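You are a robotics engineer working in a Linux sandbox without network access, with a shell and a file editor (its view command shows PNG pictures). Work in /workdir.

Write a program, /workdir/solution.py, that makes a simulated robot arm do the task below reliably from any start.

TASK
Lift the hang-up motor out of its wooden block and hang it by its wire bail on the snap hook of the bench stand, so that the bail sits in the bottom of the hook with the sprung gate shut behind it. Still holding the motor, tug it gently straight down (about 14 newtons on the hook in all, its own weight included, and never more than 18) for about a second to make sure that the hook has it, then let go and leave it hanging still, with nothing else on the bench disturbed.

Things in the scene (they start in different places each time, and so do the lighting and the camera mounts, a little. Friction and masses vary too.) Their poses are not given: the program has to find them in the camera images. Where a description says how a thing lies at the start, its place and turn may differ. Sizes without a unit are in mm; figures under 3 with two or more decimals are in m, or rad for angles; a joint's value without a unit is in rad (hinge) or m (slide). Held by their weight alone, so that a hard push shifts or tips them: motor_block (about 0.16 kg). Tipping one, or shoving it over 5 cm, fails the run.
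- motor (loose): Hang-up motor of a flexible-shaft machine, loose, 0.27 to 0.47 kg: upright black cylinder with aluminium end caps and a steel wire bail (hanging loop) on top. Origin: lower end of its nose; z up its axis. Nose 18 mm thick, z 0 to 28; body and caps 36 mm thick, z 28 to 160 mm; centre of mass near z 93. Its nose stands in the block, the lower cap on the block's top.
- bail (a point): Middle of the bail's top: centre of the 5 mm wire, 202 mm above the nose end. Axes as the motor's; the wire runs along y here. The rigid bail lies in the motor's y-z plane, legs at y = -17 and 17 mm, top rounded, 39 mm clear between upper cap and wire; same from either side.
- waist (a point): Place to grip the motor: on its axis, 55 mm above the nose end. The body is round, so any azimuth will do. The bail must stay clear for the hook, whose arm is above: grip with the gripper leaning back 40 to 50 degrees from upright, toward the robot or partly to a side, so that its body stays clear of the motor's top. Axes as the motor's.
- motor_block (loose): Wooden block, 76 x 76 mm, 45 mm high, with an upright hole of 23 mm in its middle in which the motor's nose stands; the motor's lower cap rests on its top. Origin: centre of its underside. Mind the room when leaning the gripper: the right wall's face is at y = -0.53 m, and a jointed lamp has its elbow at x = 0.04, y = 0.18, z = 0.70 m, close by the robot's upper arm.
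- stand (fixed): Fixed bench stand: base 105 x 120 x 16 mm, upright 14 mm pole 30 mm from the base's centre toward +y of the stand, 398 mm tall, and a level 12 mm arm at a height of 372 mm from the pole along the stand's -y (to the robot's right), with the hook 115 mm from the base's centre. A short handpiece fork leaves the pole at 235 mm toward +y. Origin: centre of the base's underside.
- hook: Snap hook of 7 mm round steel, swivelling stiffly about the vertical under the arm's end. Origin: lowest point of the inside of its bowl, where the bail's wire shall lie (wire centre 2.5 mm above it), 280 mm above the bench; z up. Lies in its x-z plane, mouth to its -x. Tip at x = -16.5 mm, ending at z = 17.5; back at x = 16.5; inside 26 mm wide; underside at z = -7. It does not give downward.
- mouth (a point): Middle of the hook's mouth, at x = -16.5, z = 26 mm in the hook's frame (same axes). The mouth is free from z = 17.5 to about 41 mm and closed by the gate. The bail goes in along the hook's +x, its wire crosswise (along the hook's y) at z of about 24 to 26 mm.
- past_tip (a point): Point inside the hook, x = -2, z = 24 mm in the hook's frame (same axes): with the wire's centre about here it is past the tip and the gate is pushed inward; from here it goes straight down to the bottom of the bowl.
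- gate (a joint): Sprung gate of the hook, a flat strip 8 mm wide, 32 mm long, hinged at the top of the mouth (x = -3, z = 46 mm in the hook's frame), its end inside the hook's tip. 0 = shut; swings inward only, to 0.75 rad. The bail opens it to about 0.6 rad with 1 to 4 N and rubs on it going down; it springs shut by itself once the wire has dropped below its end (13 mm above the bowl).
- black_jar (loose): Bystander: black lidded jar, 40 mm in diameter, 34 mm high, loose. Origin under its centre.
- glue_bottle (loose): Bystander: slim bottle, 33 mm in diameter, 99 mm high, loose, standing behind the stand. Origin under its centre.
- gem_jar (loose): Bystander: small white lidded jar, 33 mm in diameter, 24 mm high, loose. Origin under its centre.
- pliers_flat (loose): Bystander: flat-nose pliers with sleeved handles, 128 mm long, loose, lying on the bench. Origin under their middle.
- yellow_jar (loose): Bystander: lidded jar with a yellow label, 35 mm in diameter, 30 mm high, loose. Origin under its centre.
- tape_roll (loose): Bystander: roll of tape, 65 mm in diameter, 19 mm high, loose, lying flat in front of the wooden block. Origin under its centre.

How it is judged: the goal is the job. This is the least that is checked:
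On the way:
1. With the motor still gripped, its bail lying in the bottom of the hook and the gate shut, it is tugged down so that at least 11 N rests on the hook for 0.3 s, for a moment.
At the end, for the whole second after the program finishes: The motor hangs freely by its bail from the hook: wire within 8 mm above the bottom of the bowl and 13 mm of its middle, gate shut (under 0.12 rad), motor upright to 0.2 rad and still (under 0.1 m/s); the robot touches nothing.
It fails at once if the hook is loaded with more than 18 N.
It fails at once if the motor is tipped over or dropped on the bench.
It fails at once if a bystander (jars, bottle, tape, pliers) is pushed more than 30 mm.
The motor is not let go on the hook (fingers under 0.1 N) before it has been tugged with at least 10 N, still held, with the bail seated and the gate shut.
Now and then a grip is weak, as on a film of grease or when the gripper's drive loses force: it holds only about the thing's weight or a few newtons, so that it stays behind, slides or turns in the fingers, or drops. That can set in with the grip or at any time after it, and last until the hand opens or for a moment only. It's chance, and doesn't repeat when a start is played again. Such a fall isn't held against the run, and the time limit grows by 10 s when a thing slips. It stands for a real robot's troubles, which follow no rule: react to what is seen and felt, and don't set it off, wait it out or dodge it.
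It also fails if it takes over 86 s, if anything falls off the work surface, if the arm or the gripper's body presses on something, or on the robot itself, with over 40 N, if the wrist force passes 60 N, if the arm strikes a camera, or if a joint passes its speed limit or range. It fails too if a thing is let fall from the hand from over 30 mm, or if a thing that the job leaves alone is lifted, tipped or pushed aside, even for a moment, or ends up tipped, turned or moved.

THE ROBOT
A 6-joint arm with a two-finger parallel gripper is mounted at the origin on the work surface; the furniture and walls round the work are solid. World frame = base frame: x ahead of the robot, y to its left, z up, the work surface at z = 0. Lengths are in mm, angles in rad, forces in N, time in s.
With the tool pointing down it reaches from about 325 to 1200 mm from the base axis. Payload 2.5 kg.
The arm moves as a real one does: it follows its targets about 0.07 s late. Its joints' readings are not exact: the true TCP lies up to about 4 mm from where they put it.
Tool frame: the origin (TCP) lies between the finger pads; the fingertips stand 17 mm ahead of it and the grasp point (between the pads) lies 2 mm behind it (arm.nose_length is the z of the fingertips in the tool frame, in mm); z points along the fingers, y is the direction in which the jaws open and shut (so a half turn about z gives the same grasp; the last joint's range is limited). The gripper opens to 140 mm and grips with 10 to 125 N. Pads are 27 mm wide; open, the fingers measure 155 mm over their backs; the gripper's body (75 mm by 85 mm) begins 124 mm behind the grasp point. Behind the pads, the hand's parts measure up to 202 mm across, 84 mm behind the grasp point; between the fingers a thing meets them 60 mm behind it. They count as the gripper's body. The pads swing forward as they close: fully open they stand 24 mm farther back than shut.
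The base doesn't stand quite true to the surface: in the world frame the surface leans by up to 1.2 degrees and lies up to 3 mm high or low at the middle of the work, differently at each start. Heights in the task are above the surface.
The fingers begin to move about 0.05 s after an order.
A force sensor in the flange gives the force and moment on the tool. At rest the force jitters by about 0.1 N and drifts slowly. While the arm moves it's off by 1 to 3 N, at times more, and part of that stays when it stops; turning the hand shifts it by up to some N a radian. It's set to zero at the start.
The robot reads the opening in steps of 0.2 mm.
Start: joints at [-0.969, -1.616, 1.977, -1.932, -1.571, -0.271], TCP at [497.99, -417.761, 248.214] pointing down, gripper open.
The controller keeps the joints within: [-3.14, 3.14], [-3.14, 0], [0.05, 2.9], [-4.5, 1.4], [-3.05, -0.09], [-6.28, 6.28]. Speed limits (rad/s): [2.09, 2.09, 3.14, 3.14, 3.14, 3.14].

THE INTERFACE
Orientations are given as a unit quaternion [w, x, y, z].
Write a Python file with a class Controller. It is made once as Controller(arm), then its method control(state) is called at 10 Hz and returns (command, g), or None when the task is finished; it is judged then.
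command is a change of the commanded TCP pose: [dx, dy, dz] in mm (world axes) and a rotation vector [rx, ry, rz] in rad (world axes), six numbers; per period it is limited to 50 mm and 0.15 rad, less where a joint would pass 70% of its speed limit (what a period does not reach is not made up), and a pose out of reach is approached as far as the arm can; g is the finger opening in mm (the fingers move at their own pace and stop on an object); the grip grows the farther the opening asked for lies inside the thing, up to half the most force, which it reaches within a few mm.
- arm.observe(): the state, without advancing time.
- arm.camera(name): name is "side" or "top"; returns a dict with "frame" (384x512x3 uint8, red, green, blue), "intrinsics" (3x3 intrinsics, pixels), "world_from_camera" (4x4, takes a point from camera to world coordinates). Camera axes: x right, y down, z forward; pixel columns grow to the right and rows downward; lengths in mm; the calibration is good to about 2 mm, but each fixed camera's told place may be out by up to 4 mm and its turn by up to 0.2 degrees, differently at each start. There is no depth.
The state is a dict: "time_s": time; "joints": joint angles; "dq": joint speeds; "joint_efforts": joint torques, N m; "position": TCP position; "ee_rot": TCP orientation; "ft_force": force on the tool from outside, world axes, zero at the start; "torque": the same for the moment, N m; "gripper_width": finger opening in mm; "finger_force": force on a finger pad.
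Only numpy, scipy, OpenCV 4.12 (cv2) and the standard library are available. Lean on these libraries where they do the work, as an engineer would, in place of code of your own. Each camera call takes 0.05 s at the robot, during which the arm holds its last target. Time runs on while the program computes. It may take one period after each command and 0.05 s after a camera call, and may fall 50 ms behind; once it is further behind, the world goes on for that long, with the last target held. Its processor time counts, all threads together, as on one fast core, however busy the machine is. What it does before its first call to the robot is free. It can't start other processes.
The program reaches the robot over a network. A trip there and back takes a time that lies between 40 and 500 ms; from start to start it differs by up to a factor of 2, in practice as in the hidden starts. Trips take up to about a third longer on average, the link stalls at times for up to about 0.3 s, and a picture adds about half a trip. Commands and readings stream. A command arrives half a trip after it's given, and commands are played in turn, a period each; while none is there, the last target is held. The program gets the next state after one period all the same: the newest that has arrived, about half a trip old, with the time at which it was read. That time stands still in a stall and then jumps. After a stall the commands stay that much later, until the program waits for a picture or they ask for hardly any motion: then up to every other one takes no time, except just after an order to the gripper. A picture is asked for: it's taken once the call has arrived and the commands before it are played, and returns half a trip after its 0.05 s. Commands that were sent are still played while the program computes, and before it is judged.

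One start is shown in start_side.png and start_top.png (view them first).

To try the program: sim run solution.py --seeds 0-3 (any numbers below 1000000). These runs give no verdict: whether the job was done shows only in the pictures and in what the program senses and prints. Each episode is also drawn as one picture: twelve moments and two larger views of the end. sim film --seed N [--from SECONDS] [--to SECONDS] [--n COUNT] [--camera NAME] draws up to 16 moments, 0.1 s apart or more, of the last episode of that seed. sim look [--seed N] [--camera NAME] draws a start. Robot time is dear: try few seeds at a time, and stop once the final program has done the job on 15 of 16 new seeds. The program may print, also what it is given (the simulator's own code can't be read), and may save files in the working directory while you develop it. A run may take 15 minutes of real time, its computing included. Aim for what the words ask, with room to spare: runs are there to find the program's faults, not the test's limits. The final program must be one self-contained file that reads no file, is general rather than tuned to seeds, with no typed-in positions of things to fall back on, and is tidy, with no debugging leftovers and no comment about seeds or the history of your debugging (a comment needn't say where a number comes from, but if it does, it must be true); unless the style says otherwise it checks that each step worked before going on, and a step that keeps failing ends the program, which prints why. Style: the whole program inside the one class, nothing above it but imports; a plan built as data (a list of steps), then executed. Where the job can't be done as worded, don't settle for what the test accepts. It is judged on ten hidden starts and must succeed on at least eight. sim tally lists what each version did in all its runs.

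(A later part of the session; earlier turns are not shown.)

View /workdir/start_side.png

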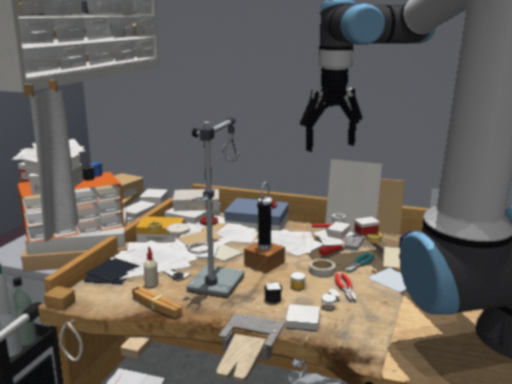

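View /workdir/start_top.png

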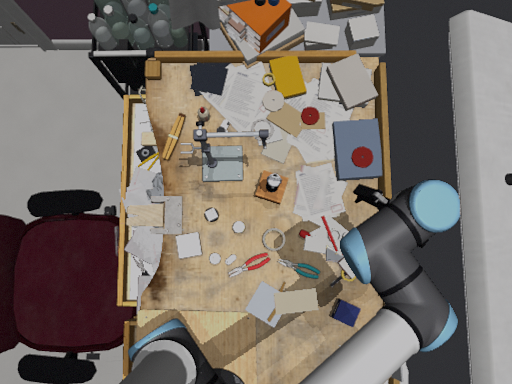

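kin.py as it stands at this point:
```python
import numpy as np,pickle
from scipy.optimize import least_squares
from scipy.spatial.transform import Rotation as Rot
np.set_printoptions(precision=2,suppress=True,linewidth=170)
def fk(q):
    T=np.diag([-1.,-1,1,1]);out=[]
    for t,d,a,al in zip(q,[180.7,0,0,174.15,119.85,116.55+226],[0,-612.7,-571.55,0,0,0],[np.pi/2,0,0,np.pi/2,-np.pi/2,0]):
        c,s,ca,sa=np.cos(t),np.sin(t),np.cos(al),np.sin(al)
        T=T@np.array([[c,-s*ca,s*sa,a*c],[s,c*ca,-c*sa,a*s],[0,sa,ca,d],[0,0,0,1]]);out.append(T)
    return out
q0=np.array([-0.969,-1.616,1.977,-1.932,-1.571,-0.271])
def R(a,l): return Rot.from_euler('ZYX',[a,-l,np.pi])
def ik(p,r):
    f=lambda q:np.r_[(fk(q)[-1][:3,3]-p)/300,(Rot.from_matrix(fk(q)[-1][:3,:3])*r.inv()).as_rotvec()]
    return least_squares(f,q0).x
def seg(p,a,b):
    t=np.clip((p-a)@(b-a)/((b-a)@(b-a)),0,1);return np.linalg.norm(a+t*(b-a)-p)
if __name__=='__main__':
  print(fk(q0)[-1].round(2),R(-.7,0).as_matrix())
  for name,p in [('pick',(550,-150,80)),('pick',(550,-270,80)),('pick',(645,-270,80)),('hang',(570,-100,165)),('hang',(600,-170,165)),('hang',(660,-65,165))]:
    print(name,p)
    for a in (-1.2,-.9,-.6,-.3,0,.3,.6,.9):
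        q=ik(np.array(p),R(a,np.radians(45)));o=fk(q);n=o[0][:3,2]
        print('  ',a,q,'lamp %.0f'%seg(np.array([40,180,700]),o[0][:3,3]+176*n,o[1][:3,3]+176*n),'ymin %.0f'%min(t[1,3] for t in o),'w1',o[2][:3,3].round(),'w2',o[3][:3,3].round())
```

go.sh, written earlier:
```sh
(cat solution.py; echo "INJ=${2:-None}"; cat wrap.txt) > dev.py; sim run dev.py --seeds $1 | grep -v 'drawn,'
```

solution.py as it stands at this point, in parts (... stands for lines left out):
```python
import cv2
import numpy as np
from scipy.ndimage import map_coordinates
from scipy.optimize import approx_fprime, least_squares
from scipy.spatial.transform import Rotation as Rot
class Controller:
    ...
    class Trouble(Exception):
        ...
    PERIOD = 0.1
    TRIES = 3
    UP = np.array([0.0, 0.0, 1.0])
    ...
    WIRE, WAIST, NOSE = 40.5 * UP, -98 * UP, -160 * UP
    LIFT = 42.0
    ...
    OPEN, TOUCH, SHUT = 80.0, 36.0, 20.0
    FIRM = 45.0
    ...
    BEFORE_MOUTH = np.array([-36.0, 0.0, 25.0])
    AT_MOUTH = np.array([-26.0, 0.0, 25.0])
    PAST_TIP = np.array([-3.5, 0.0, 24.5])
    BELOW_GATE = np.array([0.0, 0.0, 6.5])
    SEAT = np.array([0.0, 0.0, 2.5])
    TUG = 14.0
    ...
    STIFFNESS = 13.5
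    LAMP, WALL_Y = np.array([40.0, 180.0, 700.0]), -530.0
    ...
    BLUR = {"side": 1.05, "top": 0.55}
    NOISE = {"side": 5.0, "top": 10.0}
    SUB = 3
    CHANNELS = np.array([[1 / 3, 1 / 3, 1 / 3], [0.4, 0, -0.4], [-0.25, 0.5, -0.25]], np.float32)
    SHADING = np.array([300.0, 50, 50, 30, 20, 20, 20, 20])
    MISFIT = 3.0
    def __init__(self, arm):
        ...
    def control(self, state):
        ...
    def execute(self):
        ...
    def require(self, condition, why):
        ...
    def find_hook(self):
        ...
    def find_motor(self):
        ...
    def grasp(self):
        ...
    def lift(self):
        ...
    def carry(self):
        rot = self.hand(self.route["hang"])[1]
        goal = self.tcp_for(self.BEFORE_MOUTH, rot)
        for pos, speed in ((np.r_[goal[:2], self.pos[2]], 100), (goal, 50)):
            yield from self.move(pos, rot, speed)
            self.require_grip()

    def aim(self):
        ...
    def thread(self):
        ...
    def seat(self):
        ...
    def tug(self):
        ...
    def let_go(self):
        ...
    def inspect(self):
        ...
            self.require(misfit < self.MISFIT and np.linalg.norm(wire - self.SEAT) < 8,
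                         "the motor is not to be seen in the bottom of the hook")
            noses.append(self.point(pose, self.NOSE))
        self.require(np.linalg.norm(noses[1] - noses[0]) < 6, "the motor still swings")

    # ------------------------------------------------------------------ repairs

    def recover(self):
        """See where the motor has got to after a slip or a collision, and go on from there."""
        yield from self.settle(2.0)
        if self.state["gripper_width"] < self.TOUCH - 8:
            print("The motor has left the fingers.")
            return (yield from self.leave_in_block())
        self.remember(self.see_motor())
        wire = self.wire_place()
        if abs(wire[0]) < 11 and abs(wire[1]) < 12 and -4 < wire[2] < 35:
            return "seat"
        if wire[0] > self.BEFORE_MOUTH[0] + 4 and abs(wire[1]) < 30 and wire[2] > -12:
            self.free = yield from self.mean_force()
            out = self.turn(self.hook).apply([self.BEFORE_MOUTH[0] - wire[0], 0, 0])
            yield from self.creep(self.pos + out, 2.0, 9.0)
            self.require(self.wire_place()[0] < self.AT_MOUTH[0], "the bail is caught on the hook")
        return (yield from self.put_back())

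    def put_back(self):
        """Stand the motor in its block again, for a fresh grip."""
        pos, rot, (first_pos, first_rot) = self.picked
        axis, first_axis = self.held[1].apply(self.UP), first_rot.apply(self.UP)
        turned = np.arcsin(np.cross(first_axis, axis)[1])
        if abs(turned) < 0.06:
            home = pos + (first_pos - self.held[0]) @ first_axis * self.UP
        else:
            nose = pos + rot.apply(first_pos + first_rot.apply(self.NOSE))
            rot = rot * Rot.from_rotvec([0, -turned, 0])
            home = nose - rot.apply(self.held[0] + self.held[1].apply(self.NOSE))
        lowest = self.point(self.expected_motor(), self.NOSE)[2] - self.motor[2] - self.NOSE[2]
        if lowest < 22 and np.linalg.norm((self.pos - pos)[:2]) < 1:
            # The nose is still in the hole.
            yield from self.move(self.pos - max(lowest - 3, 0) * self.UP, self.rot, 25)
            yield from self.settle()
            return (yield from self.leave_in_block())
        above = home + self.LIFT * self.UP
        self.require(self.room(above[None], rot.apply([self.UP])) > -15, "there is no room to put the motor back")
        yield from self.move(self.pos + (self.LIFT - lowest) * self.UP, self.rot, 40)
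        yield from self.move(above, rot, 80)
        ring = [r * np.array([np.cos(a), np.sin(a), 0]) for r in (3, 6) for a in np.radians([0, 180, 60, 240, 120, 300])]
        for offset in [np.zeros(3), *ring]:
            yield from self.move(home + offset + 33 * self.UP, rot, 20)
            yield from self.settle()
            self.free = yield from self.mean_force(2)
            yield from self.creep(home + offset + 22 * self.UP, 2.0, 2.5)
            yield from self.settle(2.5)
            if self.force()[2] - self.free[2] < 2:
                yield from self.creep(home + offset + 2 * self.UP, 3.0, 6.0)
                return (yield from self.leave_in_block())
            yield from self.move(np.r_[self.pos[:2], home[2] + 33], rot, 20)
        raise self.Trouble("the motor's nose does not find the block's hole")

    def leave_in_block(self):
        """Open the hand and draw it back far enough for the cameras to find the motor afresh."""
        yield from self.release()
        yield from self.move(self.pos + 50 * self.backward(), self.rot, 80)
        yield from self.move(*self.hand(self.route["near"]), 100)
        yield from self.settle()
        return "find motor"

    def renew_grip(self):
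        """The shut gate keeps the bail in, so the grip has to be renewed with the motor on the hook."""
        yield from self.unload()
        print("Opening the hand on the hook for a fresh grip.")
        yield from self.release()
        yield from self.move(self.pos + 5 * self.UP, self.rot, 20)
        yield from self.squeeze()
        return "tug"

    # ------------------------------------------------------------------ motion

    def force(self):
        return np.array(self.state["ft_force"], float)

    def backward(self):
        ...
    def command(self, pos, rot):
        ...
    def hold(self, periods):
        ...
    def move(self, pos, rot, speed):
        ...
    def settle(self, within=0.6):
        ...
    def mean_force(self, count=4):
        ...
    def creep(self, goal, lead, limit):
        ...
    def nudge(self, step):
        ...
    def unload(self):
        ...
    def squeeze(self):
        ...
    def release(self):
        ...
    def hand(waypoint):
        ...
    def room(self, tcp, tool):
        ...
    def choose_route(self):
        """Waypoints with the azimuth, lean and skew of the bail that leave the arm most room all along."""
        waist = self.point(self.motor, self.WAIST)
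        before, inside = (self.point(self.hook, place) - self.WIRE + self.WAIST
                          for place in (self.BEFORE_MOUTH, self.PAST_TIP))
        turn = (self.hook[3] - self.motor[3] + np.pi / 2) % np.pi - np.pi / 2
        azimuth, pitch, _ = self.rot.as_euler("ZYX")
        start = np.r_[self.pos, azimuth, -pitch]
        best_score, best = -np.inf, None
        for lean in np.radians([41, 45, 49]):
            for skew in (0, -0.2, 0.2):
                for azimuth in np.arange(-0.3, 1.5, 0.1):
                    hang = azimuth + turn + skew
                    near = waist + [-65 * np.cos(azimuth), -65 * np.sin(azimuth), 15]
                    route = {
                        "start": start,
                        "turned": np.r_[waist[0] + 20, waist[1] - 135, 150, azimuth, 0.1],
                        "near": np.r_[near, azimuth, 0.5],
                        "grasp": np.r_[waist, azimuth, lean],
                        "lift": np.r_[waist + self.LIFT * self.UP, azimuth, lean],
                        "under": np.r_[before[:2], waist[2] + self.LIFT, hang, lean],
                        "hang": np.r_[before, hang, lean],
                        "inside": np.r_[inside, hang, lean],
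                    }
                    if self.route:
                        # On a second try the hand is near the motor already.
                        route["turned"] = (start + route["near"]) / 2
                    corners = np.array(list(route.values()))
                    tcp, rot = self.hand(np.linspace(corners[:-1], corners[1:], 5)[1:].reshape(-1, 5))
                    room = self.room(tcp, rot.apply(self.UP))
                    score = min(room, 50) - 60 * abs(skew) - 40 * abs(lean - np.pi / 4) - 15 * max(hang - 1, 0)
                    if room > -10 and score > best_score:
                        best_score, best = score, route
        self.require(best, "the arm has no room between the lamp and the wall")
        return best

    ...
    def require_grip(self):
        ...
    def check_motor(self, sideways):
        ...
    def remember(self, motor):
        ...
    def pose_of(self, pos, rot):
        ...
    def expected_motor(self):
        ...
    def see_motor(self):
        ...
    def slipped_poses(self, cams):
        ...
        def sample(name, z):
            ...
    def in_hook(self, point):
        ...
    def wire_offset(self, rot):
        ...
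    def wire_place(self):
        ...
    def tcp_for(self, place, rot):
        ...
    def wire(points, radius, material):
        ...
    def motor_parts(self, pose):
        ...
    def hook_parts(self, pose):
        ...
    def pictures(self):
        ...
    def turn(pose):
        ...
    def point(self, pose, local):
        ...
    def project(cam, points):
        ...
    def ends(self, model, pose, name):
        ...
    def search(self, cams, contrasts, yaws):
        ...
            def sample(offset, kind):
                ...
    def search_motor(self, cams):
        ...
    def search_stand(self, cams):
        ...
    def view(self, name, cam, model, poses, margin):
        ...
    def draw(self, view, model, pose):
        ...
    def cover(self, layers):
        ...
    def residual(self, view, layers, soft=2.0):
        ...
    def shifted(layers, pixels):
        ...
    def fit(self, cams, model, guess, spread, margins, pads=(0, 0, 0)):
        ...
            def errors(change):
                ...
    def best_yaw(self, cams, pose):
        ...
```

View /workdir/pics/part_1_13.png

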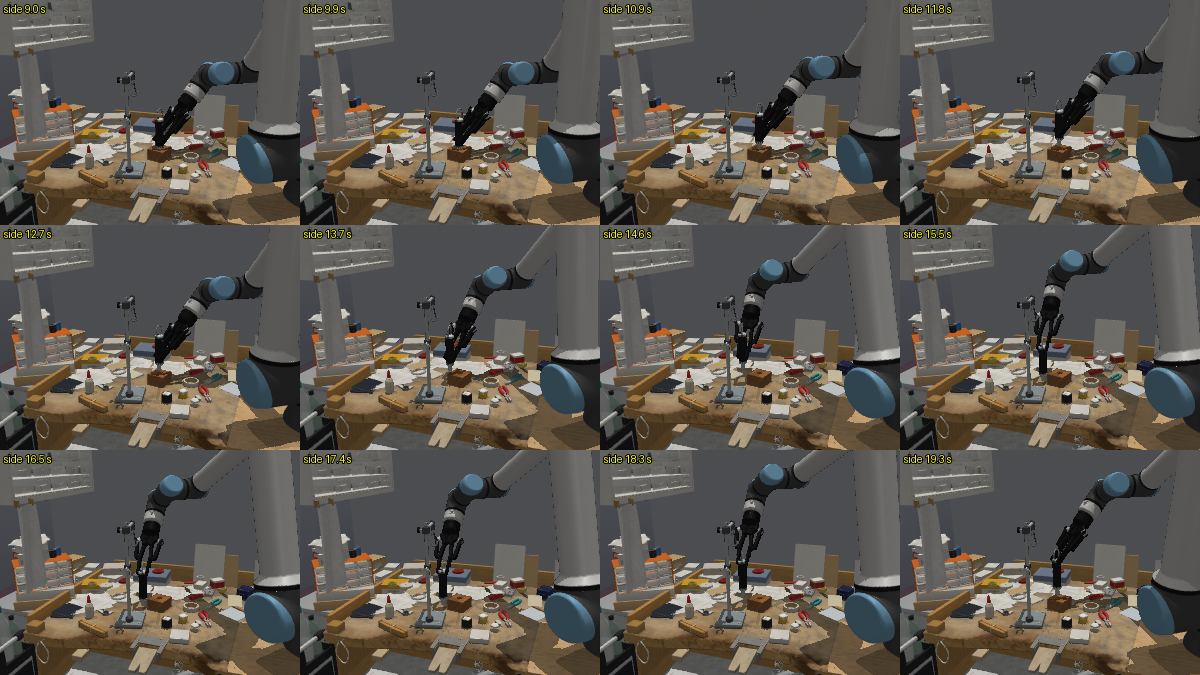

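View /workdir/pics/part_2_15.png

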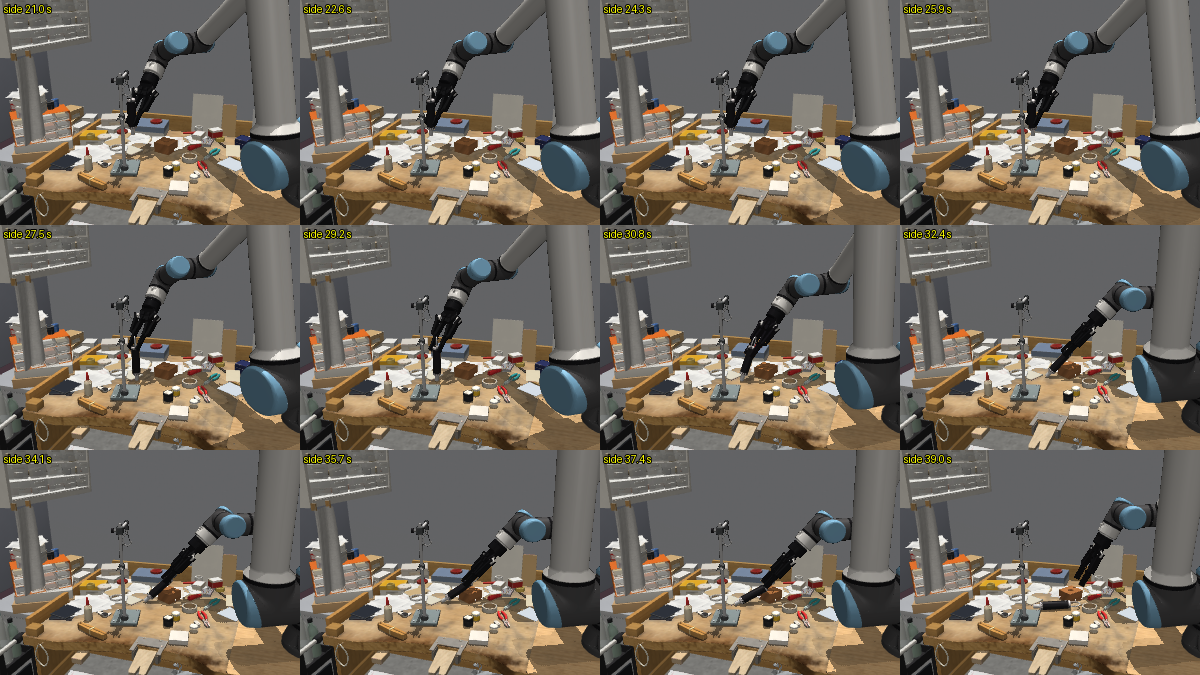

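```bash
cd /workdir; cat > t8.py <<'E'
from kin import *
import glob
def ik2(p,r,q):
    f=lambda q:np.r_[(fk(q)[-1][:3,3]-p)/300,(Rot.from_matrix(fk(q)[-1][:3,:3])*r.inv()).as_rotvec()]
    return least_squares(f,q,x_scale=.1,method='lm').x
def lamp(q):
    o=fk(q);n=o[0][:3,2];a=o[0][:3,3]+176*n;b=o[1][:3,3]+176*n
    return seg(np.array([40,180,700]),a,b),a+(b-a)*(700-a[2])/(b[2]-a[2])
q=np.array([-.8,-1.5,2.6,-3.3,-1.2,-2.])
for s in (.5,.7,.8,.9,.95,1):
    w=np.array([649,-114,218,1.65])*(1-s)+s*np.array([585,-142.4,218,.9]);q=ik2(w[:3],R(w[3],np.pi/4),q);print(s,q[:2],lamp(q))
for f in sorted(glob.glob('data/r*.pkl')):
    L=pickle.load(open(f,'rb'))['log'];D=[(lamp(l[1]['joints']),l[0],l[1]['joints'][:2]) for l in L[::3]];print(f,min(D,key=lambda d:d[0][0]))
E
python3 t8.py
```

```text
0.5 [-0.85 -1.53] (np.float64(132.71813110627804), array([146.18, 100.21, 700.  ]))
0.7 [-0.9 -1.6] (np.float64(105.59523357669396), array([128.13, 121.75, 700.  ]))
0.8 [-0.93 -1.64] (np.float64(91.9236587130662), array([119.68, 133.8 , 700.  ]))
0.9 [-0.95 -1.68] (np.float64(78.62671644314047), array([111.61, 146.75, 700.  ]))
0.95 [-0.96 -1.7 ] (np.float64(72.31349807454458), array([107.72, 153.56, 700.  ]))
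1 [-0.98 -1.71] (np.float64(66.38494589141216), array([103.92, 160.6 , 700.  ]))
data/r000.pkl ((np.float64(99.72557772062197), array([125.67, 128.56, 700.  ])), 'grasp', array([-0.98, -1.64]))
data/r001.pkl ((np.float64(109.94649219900721), array([131.67, 119.13, 700.  ])), 'grasp', array([-0.97, -1.62]))
data/r002.pkl ((np.float64(89.17028799092468), array([117.93, 136.24, 700.  ])), 'aim', array([-0.93, -1.65]))
data/r003.pkl ((np.float64(94.62957746568205), array([125.12, 137.68, 700.  ])), 'grasp', array([-1.07, -1.69]))
data/r004.pkl ((np.float64(109.9615660832093), array([131.69, 119.13, 700.  ])), 'find hook', array([-0.97, -1.62]))
data/r005.pkl ((np.float64(109.95692177698702), array([131.69, 119.13, 700.  ])), 'grasp', array([-0.97, -1.62]))
data/r006.pkl ((np.float64(102.38331514952435), array([125.95, 124.27, 700.  ])), 'grasp', array([-0.9 , -1.61]))
data/r007.pkl ((np.float64(109.96067088263023), array([131.69, 119.13, 700.  ])), 'grasp', array([-0.97, -1.62]))
data/r008.pkl ((np.float64(107.79123888425782), array([130.15, 120.73, 700.  ])), 'aim', array([-0.95, -1.62]))
data/r009.pkl ((np.float64(109.95893151137871), array([131.69, 119.13, 700.  ])), 'grasp', array([-0.97, -1.62]))
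data/r010.pkl ((np.float64(109.95742269919747), array([131.69, 119.13, 700.  ])), 'grasp', array([-0.97, -1.62]))
data/r011.pkl ((np.float64(107.27771542336093), array([128.87, 119.91, 700.  ])), 'aim', array([-0.84, -1.58]))
data/r012.pkl ((np.float64(103.22649641066008), array([126.39, 123.42, 700.  ])), 'grasp', array([-0.88, -1.6 ]))
data/r013.pkl ((np.float64(103.962208674178), array([126.81, 122.75, 700.  ])), 'aim', array([-0.88, -1.6 ]))
data/r014.pkl ((np.float64(109.95910148060595), array([131.69, 119.13, 700.  ])), 'grasp', array([-0.97, -1.62]))
```

```bash
cd /workdir; python3 - <<'E'
s=open('solution.py').read()
def rep(a,b):
    global s
    assert s.count(a)==1,a
    s=s.replace(a,b)
a=s.index("    def recover(self)");b=s.index("        ring = [r *")
s=s[:a]+'''    def recover(self):
        """See where the motor has got to after a slip or a collision, and go on from there."""
        moved = yield from self.look_again()
        firm, wire = self.state["finger_force"] > self.FIRM, self.wire_place()
        if wire[0] > self.BEFORE_MOUTH[0] + 4 and abs(wire[1]) < 25 and wire[2] > -12:
            if wire[0] > -11 and wire[2] < 21:
                return "seat"
            if wire[0] > -18 and moved and not firm:
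                # A motor that is barely held would fall if it were drawn back over the tip.
                yield from self.creep(self.tcp_for(self.PAST_TIP, self.rot), 1.4, upward=6.0)
                return "seat"
            self.free = yield from self.mean_force()
            height = self.AT_MOUTH[2] if wire[2] > 17 else wire[2]
            for x in (wire[0], self.BEFORE_MOUTH[0]):
                yield from self.creep(self.tcp_for([x, wire[1], height], self.rot), 2.0, upward=5.0, sideways=7.0)
            moved |= yield from self.look_again()
            self.require(self.wire_place()[0] < self.AT_MOUTH[0], "the bail is caught on the hook")
        # Behind the gate there is no way back, so a grip goes on only if it is firm
        # and any slip is explained by a loss of finger force that is now over.
        slid, turned = self.slip()
        explained = not moved or self.weakest < self.FIRM
        if firm and explained and slid < 20 and abs(turned) < 0.08 and self.raised() > self.LIFT - 6:
            self.weakest = self.state["finger_force"]
            return "carry"
        return (yield from self.put_back())

    def look_again(self):
        """Note how the motor sits in the hand now. Returns whether it has moved there."""
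        yield from self.settle(2.0)
        self.require(self.state["gripper_width"] > self.TOUCH - 8, "the motor has fallen out of the fingers")
        expected, seen = self.expected_motor(), self.see_motor()
        self.remember(seen)
        return not self.alike(seen, expected)

    def standing_pose(self):
        """A pose of the hand that stands the motor, as it is held now, where it was picked up."""
        pos, rot, (first_pos, first_rot) = self.picked
        slid, turned = self.slip()
        nose = first_pos + first_rot.apply(self.NOSE)
        hole = pos + rot.apply(nose)
        if abs(turned) < 0.08:
            nose = nose - slid * first_rot.apply(self.UP)
        else:
            nose = self.held[0] + self.held[1].apply(self.NOSE)
            rot = rot * Rot.from_rotvec([0, -turned, 0])
        for spin in (0, 0.2, -0.2, 0.4, -0.4, 0.6, -0.6, 0.8):
            spun = Rot.from_rotvec(spin * self.UP) * rot
            home = hole - spun.apply(nose)
            if self.room(np.array([home, home + self.LIFT * self.UP]), spun.apply([self.UP] * 2)) > 10:
                return home, spun
        raise self.Trouble("the arm has no room to put the motor back")

    def put_back(self):
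        """Stand the motor in its block again, for a fresh grip."""
        for _ in range(self.TRIES):
            raised = self.raised()
            if -8 < raised < 24 and np.linalg.norm((self.pos - self.picked[0])[:2]) < 3:
                # The nose is in the hole.
                yield from self.move(self.pos - max(raised - 2, 0) * self.UP, self.rot, 25)
                yield from self.settle(2.0)
                return (yield from self.leave_in_block())
            home, rot = self.standing_pose()
            yield from self.move(self.pos + (self.LIFT - raised) * self.UP, self.rot, 50)
            yield from self.move(home + self.LIFT * self.UP, rot, 80)
            if not (yield from self.look_again()):
                break
        else:
            raise self.Trouble("the motor keeps sliding in the fingers")
'''+s[b:]
rep("room > -10 and","room > 3 and")
rep('''            yield from self.move(pos, rot, speed)
            self.require_grip()''','''            for command in self.move(pos, rot, speed):
                yield command
                self.require_grip()''')
open('solution.py','w').write(s)
E
sh go.sh 13 "('carry',14,35.95,3)"; sh go.sh 20-35
```

```text
seed 13: ran (54.33 s, 4.11 s of it while the program computed)
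  peaks (forces smoothed over 0.04 s; joint_speed as a share of its limit): {'wrist_N': 12.21, 'joint_speed': 0.31}
  printed:
    data/r015.pkl
    inject 13.8583
    14.4 s, carry: the grip is weak.
    tug [-0.8  -3.27 13.04] [-0.5  -2.42  1.86]
    The motor has been tugged and hangs still on the hook.
    ['find hook 0.0', 'find motor 0.8', 'grasp 2.5', 'lift 9.2', 'carry 12.1', 'Rcarry 14.4', 'carry 15.8', 'aim 17.1', 'thread 20.4', 'seat 28.6', 'tug 37.4', 'let go 45.9', 'inspect 49.9']
1 run
seed 20: ran (43.09 s, 3.9 s of it while the program computed)
  peaks (forces smoothed over 0.04 s; joint_speed as a share of its limit): {'wrist_N': 11.64, 'joint_speed': 0.31}
  printed:
    data/r016.pkl
    tug [-1.51 -0.68 13.84] [ 0.06 -0.47  0.38]
    The motor has been tugged and hangs still on the hook.
    ['find hook 0.0', 'find motor 0.6', 'grasp 2.7', 'lift 9.4', 'carry 12.0', 'aim 14.1', 'thread 16.8', 'seat 23.0', 'tug 32.2', 'let go 35.9', 'inspect 39.5']
seed 21: stopped at 5.95 s: the arm or the gripper's body pressed on something with over 40 N (arm upper on magnifier_lamp_c1) (5.95 s, 2.38 s of it while the program computed)
  peaks (forces smoothed over 0.04 s; joint_speed as a share of its limit): {'wrist_N': 1.97, 'joint_speed': 0.31}
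  printed:
    data/r019.pkl
seed 22: ran (49.68 s, 3.81 s of it while the program computed)
  peaks (forces smoothed over 0.04 s; joint_speed as a share of its limit): {'wrist_N': 10.76, 'joint_speed': 0.33}
  printed:
    data/r017.pkl
    tug [-1.03  0.64 13.51] [ 0.31 -0.17  1.35]
    The motor has been tugged and hangs still on the hook.
    ['find hook 0.0', 'find motor 0.8', 'grasp 2.8', 'lift 10.4', 'carry 13.4', 'aim 15.7', 'thread 18.9', 'seat 27.4', 'tug 37.5', 'let go 41.3', 'inspect 45.3']
seed 23: ran (51.9 s, 4.01 s of it while the program computed)
  peaks (forces smoothed over 0.04 s; joint_speed as a share of its limit): {'wrist_N': 9.89, 'joint_speed': 0.31}
  printed:
    data/r018.pkl
    tug [-1.61 -1.25 13.51] [-0.07 -0.71  1.22]
    The motor has been tugged and hangs still on the hook.
    ['find hook 0.0', 'find motor 0.8', 'grasp 2.9', 'lift 9.7', 'carry 12.7', 'aim 15.3', 'thread 18.8', 'seat 28.0', 'tug 37.8', 'let go 43.1', 'inspect 47.3']
seed 24: ran (44.99 s, 4.12 s of it while the program computed)
  peaks (forces smoothed over 0.04 s; joint_speed as a share of its limit): {'wrist_N': 10.04, 'joint_speed': 0.32}
  printed:
    data/r020.pkl
    tug [-1.42  0.11 13.08] [ 0.07 -0.21  2.92]
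    The motor has been tugged and hangs still on the hook.
    ['find hook 0.0', 'find motor 0.8', 'grasp 2.9', 'lift 9.5', 'carry 12.3', 'aim 15.0', 'thread 17.9', 'seat 25.5', 'tug 34.4', 'let go 37.2', 'inspect 41.0']
seed 25: ran (45.48 s, 3.65 s of it while the program computed)
  peaks (forces smoothed over 0.04 s; joint_speed as a share of its limit): {'wrist_N': 9.0, 'joint_speed': 0.35}
  printed:
    data/r021.pkl
    tug [-0.97  0.12 13.84] [ 0.2  -0.46 -0.24]
    The motor has been tugged and hangs still on the hook.
    ['find hook 0.0', 'find motor 0.7', 'grasp 3.0', 'lift 9.3', 'carry 12.3', 'aim 14.5', 'thread 17.5', 'seat 25.0', 'tug 34.7', 'let go 37.3', 'inspect 41.3']
seed 26: ran (50.55 s, 3.76 s of it while the program computed)
  peaks (forces smoothed over 0.04 s; joint_speed as a share of its limit): {'wrist_N': 9.14, 'joint_speed': 0.32}
  printed:
    data/r022.pkl
    tug [-1.2   1.15 13.21] [ 0.21 -0.03  1.44]
    The motor has been tugged and hangs still on the hook.
    ['find hook 0.0', 'find motor 0.9', 'grasp 2.9', 'lift 10.3', 'carry 13.5', 'aim 15.9', 'thread 19.1', 'seat 28.3', 'tug 38.1', 'let go 42.2', 'inspect 46.2']
seed 27: ran (43.58 s, 4.06 s of it while the program computed)
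  peaks (forces smoothed over 0.04 s; joint_speed as a share of its limit): {'wrist_N': 10.07, 'joint_speed': 0.33}
  printed:
    data/r023.pkl
    tug [-0.72 -0.87 13.2 ] [ 0.03 -0.36  1.86]
    The motor has been tugged and hangs still on the hook.
    ['find hook 0.0', 'find motor 0.6', 'grasp 2.5', 'lift 9.4', 'carry 12.0', 'aim 14.9', 'thread 17.8', 'seat 24.1', 'tug 33.4', 'let go 35.9', 'inspect 39.8']
seed 28: ran (41.92 s, 3.41 s of it while the program computed)
  peaks (forces smoothed over 0.04 s; joint_speed as a share of its limit): {'wrist_N': 9.99, 'joint_speed': 0.33}
  printed:
    data/r024.pkl
    tug [-0.52 -1.55 13.17] [ 0.18 -0.9   1.18]
    The motor has been tugged and hangs still on the hook.
    ['find hook 0.0', 'find motor 0.6', 'grasp 2.2', 'lift 8.2', 'carry 10.8', 'aim 13.7', 'thread 16.4', 'seat 22.6', 'tug 31.0', 'let go 34.6', 'inspect 38.3']
seed 29: ran (46.05 s, 4.75 s of it while the program computed)
  peaks (forces smoothed over 0.04 s; joint_speed as a share of its limit): {'wrist_N': 10.14, 'joint_speed': 0.32}
  printed:
    data/r025.pkl
    tug [-0.89 -2.4  13.31] [-0.48 -0.78  2.01]
    The motor has been tugged and hangs still on the hook.
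    ['find hook 0.0', 'find motor 0.6', 'grasp 2.9', 'lift 9.8', 'carry 12.5', 'aim 15.8', 'thread 18.8', 'seat 25.5', 'tug 33.7', 'let go 38.4', 'inspect 42.1']
seed 30: ran (45.23 s, 3.69 s of it while the program computed)
  peaks (forces smoothed over 0.04 s; joint_speed as a share of its limit): {'wrist_N': 9.73, 'joint_speed': 0.32}
  printed:
    data/r026.pkl
    tug [-1.54 -0.74 13.03] [ 0.   -0.48  1.16]
    The motor has been tugged and hangs still on the hook.
    ['find hook 0.0', 'find motor 0.8', 'grasp 2.7', 'lift 9.9', 'carry 12.7', 'aim 15.0', 'thread 18.1', 'seat 25.4', 'tug 34.6', 'let go 37.2', 'inspect 41.4']
seed 31: ran (43.63 s, 6.06 s of it while the program computed)
  peaks (forces smoothed over 0.04 s; joint_speed as a share of its limit): {'wrist_N': 10.02, 'joint_speed': 0.37}
  printed:
    data/r027.pkl
    tug [-0.86 -1.06 13.36] [ 0.22 -0.56  2.02]
    The motor has been tugged and hangs still on the hook.
    ['find hook 0.0', 'find motor 0.6', 'grasp 4.5', 'lift 11.0', 'carry 13.7', 'aim 16.5', 'thread 19.1', 'seat 25.5', 'tug 33.6', 'let go 36.2', 'inspect 39.9']
seed 32: ran (44.14 s, 3.92 s of it while the program computed)
  peaks (forces smoothed over 0.04 s; joint_speed as a share of its limit): {'wrist_N': 10.32, 'joint_speed': 0.3}
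  printed:
    data/r028.pkl
    tug [-1.12  0.1  13.6 ] [ 0.13 -0.15  2.38]
    The motor has been tugged and hangs still on the hook.
    ['find hook 0.0', 'find motor 0.7', 'grasp 3.1', 'lift 9.9', 'carry 12.8', 'aim 15.1', 'thread 17.6', 'seat 24.9', 'tug 33.9', 'let go 36.5', 'inspect 40.3']
seed 33: ran (50.75 s, 4.53 s of it while the program computed)
  peaks (forces smoothed over 0.04 s; joint_speed as a share of its limit): {'wrist_N': 10.87, 'joint_speed': 0.31}
  printed:
    data/r029.pkl
    tug [-1.21 -0.21 13.7 ] [ 0.21 -0.41  2.2 ]
    The motor has been tugged and hangs still on the hook.
    ['find hook 0.0', 'find motor 0.9', 'grasp 3.5', 'lift 9.9', 'carry 12.9', 'aim 16.0', 'thread 19.3', 'seat 28.1', 'tug 38.2', 'let go 42.0', 'inspect 46.1']
seed 34: ran (46.23 s, 4.67 s of it while the program computed)
  peaks (forces smoothed over 0.04 s; joint_speed as a share of its limit): {'wrist_N': 11.3, 'joint_speed': 0.32}
  printed:
    data/r030.pkl
    tug [-1.43 -0.72 13.68] [ 0.18 -0.83  2.04]
    The motor has been tugged and hangs still on the hook.
    ['find hook 0.0', 'find motor 0.6', 'grasp 3.0', 'lift 9.8', 'carry 12.6', 'aim 15.2', 'thread 18.9', 'seat 25.6', 'tug 34.6', 'let go 38.3', 'inspect 42.2']
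seed 35: ran (44.31 s, 3.51 s of it while the program computed)
  peaks (forces smoothed over 0.04 s; joint_speed as a share of its limit): {'wrist_N': 10.09, 'joint_speed': 0.31}
  printed:
    data/r031.pkl
    tug [-0.44  0.65 13.69] [ 0.31 -0.08  1.  ]
    The motor has been tugged and hangs still on the hook.
    ['find hook 0.0', 'find motor 0.6', 'grasp 2.2', 'lift 9.1', 'carry 11.6', 'aim 13.6', 'thread 16.4', 'seat 23.3', 'tug 31.9', 'let go 36.9', 'inspect 40.6']
16 run
```

```bash
cd /workdir; cat > t9.py <<'E'
exec(open('t8.py').read().split("q=np.array")[0])
from solution import Controller as C
c=C.__new__(C)
d=pickle.load(open('data/r019.pkl','rb'));print(d['route'],[f[4] for f in d['fits']])
for l in d['log'][-6:]:print(l[1]['time_s'],l[2],l[1]['position'],l[1]['joints'],lamp(l[1]['joints']))
rt=d['route'];q=q0
for a,b in (('start','turned'),('turned','near'),('near','grasp')):
  for s in np.linspace(0,1,9)[1:]:
    p=rt[a][:3]*(1-s)+s*rt[b][:3];r0=R(*rt[a][3:]);r=Rot.from_rotvec(s*(R(*rt[b][3:])*r0.inv()).as_rotvec())*r0
    q=ik2(p,r,q);w=rt[a]*(1-s)+s*rt[b];print(b,s,q[:3],lamp(q),c.room(w[None,:3],R(*w[3:]).apply([[0,0,1]])).round(1))
for f in sorted(glob.glob('data/r*.pkl'))[15:]:
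    L=pickle.load(open(f,'rb'))['log'];D=[(lamp(l[1]['joints']),l[0],l[1]['joints'][:2]) for l in L[::2]];print(f,min(D,key=lambda d:d[0][0]),min(min(t[1,3] for t in fk(l[1]['joints']))+530 for l in L[::2]).round())
E
python3 t9.py; sim film --seed 21 --from 3 --to 6 --n 8 --camera top
```

```text
picture: /workdir/pics/part_3_21.png
Traceback (most recent call last):
  File "/workdir/t9.py", line 4, in <module>
    d=pickle.load(open('data/r019.pkl','rb'));print(d['route'],[f[4] for f in d['fits']])
EOFError: Ran out of input
```

View /workdir/pics/part_3_21.png

```bash
cd /workdir; rm data/r019.pkl; touch data/r019.x; (cat solution.py; echo "INJ=None"; cat wrap.txt; cat <<'E'
    def grasp(s):
        s.route=s.choose_route()
        raise s.Trouble('plan only')
        yield
    def leave_in_block(s):
        raise s.Trouble('plan only')
        yield
E
) > dev.py; sim run dev.py --seeds 21; sed -i 's/r019.pkl/r032.pkl/' t9.py; python3 t9.py
```

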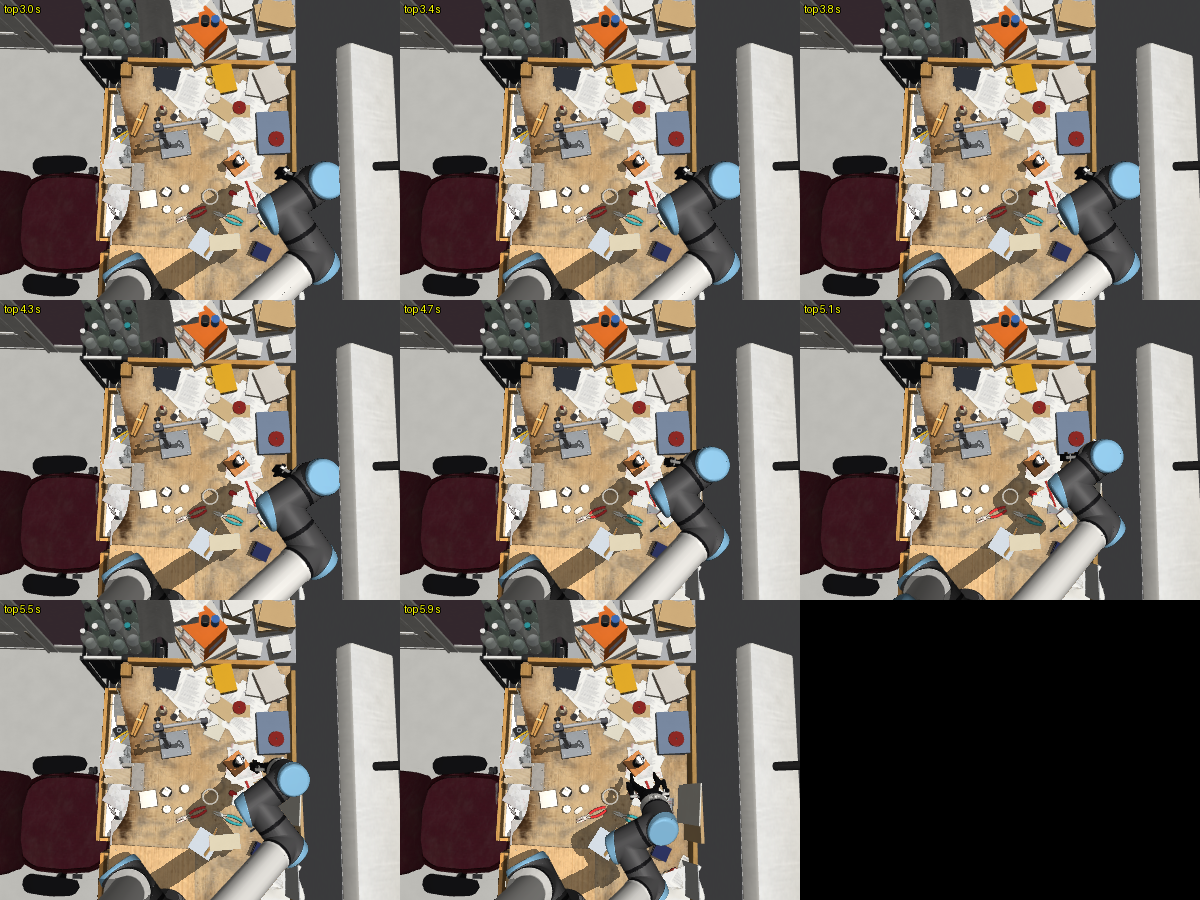

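```text
seed 21: ran (4.31 s, 1.49 s of it while the program computed)
  peaks (forces smoothed over 0.04 s; joint_speed as a share of its limit): {'wrist_N': 0.37, 'joint_speed': 0.0}
  printed:
    data/r032.pkl
    2.2 s, grasp: plan only.
    Giving up: plan only.
    ['find hook 0.0', 'find motor 0.6', 'grasp 2.2', 'Rgrasp 2.2']
seed 21 drawn, picture: /workdir/pics/film_43_21.png
1 run
{'start': array([ 497.99, -417.76,  248.21,   -0.7 ,    0.  ]), 'turned': array([ 604.98, -396.19,  150.  ,    0.1 ,    0.1 ]), 'near': array([ 520.31, -267.68,   95.13,    0.1 ,    0.5 ]), 'grasp': array([ 584.98, -261.19,   80.13,    0.1 ,    0.86]), 'lift': array([ 584.98, -261.19,  122.13,    0.1 ,    0.86]), 'under': array([ 656.37, -142.37,  122.13,   -1.61,    0.86]), 'hang': array([ 656.37, -142.37,  164.47,   -1.61,    0.86]), 'inside': array([ 683.2 , -124.03,  163.71,   -1.61,    0.86])} [array([ 685.83, -122.03,  277.68,    0.6 ,    0.  ,    0.01,    9.55,    0.18]), array([ 586.44, -261.37,  178.16,   -0.07,   -0.  ,    0.01,    9.49]), array([ 586.99, -261.28,  178.11,   -1.04,    0.  ,    0.02,    8.46])]
0.0 [ 497.99 -417.76  248.21] [ 497.99 -417.76  248.21] [-0.97 -1.62  1.98 -1.93 -1.57 -0.27] (np.float64(109.95908791984732), array([131.69, 119.13, 700.  ]))
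0.0167 [ 497.99 -417.76  248.21] [ 497.99 -417.76  248.21] [-0.97 -1.62  1.98 -1.93 -1.57 -0.27] (np.float64(109.96206322961544), array([131.69, 119.13, 700.  ]))
1.5083 [ 497.99 -417.76  248.21] [ 497.99 -417.76  248.22] [-0.97 -1.62  1.98 -1.93 -1.57 -0.27] (np.float64(109.95661531857549), array([131.69, 119.13, 700.  ]))
turned 0.125 [-0.95 -1.6   1.99] (np.float64(115.23167636028404), array([134.71, 114.29, 700.  ])) 39.7
turned 0.25 [-0.94 -1.58  2.  ] (np.float64(121.53556531608147), array([138.49, 108.78, 700.  ])) 45.6
turned 0.375 [-0.93 -1.56  2.  ] (np.float64(128.56907834343926), array([142.86, 102.86, 700.  ])) 48.2
turned 0.5 [-0.91 -1.54  2.01] (np.float64(136.29976761934043), array([147.83,  96.56, 700.  ])) 47.9
turned 0.625 [-0.9  -1.52  2.01] (np.float64(144.688746892544), array([153.4 ,  89.87, 700.  ])) 46.9
turned 0.75 [-0.89 -1.5   2.02] (np.float64(153.69127950334413), array([159.55,  82.84, 700.  ])) 45.3
turned 0.875 [-0.87 -1.48  2.02] (np.float64(163.25736874032742), array([166.3 ,  75.46, 700.  ])) 43.1
turned 1.0 [-0.86 -1.45  2.02] (np.float64(173.332400910603), array([173.63,  67.77, 700.  ])) 40.1
near 0.125 [-0.88 -1.49  2.08] (np.float64(158.15742997734918), array([162.67,  79.38, 700.  ])) 58.4
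near 0.25 [-0.9  -1.52  2.15] (np.float64(143.73562389489067), array([152.75,  90.62, 700.  ])) 68.8
near 0.375 [-0.92 -1.56  2.21] (np.float64(130.19859582038941), array([143.9 , 101.52, 700.  ])) 55.2
near 0.5 [-0.95 -1.59  2.28] (np.float64(117.7091675370006), array([136.16, 112.07, 700.  ])) 42.7
near 0.625 [-0.97 -1.62  2.34] (np.float64(106.46913544987338), array([129.6 , 122.26, 700.  ])) 31.5
near 0.75 [-1.   -1.65  2.4 ] (np.float64(96.7248063259693), array([124.31, 132.04, 700.  ])) 21.8
near 0.875 [-1.03 -1.68  2.47] (np.float64(88.76387613358844), array([120.37, 141.39, 700.  ])) 13.8
near 1.0 [-1.06 -1.71  2.53] (np.float64(82.89343461592968), array([117.89, 150.24, 700.  ])) 7.9
grasp 0.125 [-1.08 -1.7   2.55] (np.float64(92.19951020865645), array([123.95, 140.79, 700.  ])) 17.2
grasp 0.25 [-1.09 -1.67  2.56] (np.float64(103.17680067536921), array([130.55, 129.75, 700.  ])) 28.2
grasp 0.375 [-1.1  -1.65  2.58] (np.float64(116.00559563169296), array([137.72, 116.99, 700.  ])) 41.1
grasp 0.5 [-1.1  -1.62  2.59] (np.float64(130.84605639561119), array([145.5 , 102.38, 700.  ])) 55.9
grasp 0.625 [-1.11 -1.59  2.6 ] (np.float64(147.8267795124804), array([153.93,  85.78, 700.  ])) 72.9
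grasp 0.75 [-1.12 -1.55  2.62] (np.float64(167.0297672879241), array([163.09,  67.05, 700.  ])) 92.1
grasp 0.875 [-1.13 -1.51  2.63] (np.float64(188.4710367297834), array([173.05,  46.03, 700.  ])) 93.9
grasp 1.0 [-1.13 -1.46  2.64] (np.float64(212.07719271414743), array([183.91,  22.6 , 700.  ])) 88.7
data/r015.pkl ((np.float64(103.37320950260722), array([126.64, 123.51, 700.  ])), 'grasp', array([-0.9, -1.6])) 69.0
data/r016.pkl ((np.float64(109.950810798261), array([131.69, 119.14, 700.  ])), 'grasp', array([-0.97, -1.62])) 112.0
data/r017.pkl ((np.float64(104.03123788675731), array([127.15, 123.09, 700.  ])), 'aim', array([-0.91, -1.61])) 99.0
data/r018.pkl ((np.float64(109.95813835373711), array([131.69, 119.13, 700.  ])), 'grasp', array([-0.97, -1.62])) 112.0
data/r020.pkl ((np.float64(109.96123772763181), array([131.69, 119.13, 700.  ])), 'find hook', array([-0.97, -1.62])) 75.0
data/r021.pkl ((np.float64(108.6928255669666), array([136.73, 129.28, 700.  ])), 'grasp', array([-1.18, -1.7 ])) 85.0
data/r022.pkl ((np.float64(109.9556712084094), array([131.69, 119.13, 700.  ])), 'find hook', array([-0.97, -1.62])) 112.0
data/r023.pkl ((np.float64(109.95644010817327), array([131.69, 119.13, 700.  ])), 'grasp', array([-0.97, -1.62])) 83.0
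data/r024.pkl ((np.float64(109.95850530406199), array([131.69, 119.13, 700.  ])), 'grasp', array([-0.97, -1.62])) 109.0
data/r025.pkl ((np.float64(106.62852669557348), array([131.89, 125.3 , 700.  ])), 'grasp', array([-1.07, -1.66])) 69.0
data/r026.pkl ((np.float64(100.91250257398097), array([124.78, 125.18, 700.  ])), 'grasp', array([-0.88, -1.6 ])) 93.0
data/r027.pkl ((np.float64(109.96171979096626), array([131.69, 119.13, 700.  ])), 'find hook', array([-0.97, -1.62])) 78.0
data/r028.pkl ((np.float64(105.4587533640042), array([128.09, 121.93, 700.  ])), 'grasp', array([-0.91, -1.6 ])) 74.0
data/r029.pkl ((np.float64(109.95766728146498), array([131.69, 119.13, 700.  ])), 'grasp', array([-0.97, -1.62])) 101.0
data/r030.pkl ((np.float64(102.92505175961541), array([126.81, 124.51, 700.  ])), 'aim', array([-0.93, -1.62])) 100.0
data/r031.pkl ((np.float64(109.18183168452379), array([130.89, 119.37, 700.  ])), 'grasp', array([-0.95, -1.61])) 112.0
data/r032.pkl ((np.float64(109.95661531857549), array([131.69, 119.13, 700.  ])), 'Rgrasp', array([-0.97, -1.62])) 112.0
```

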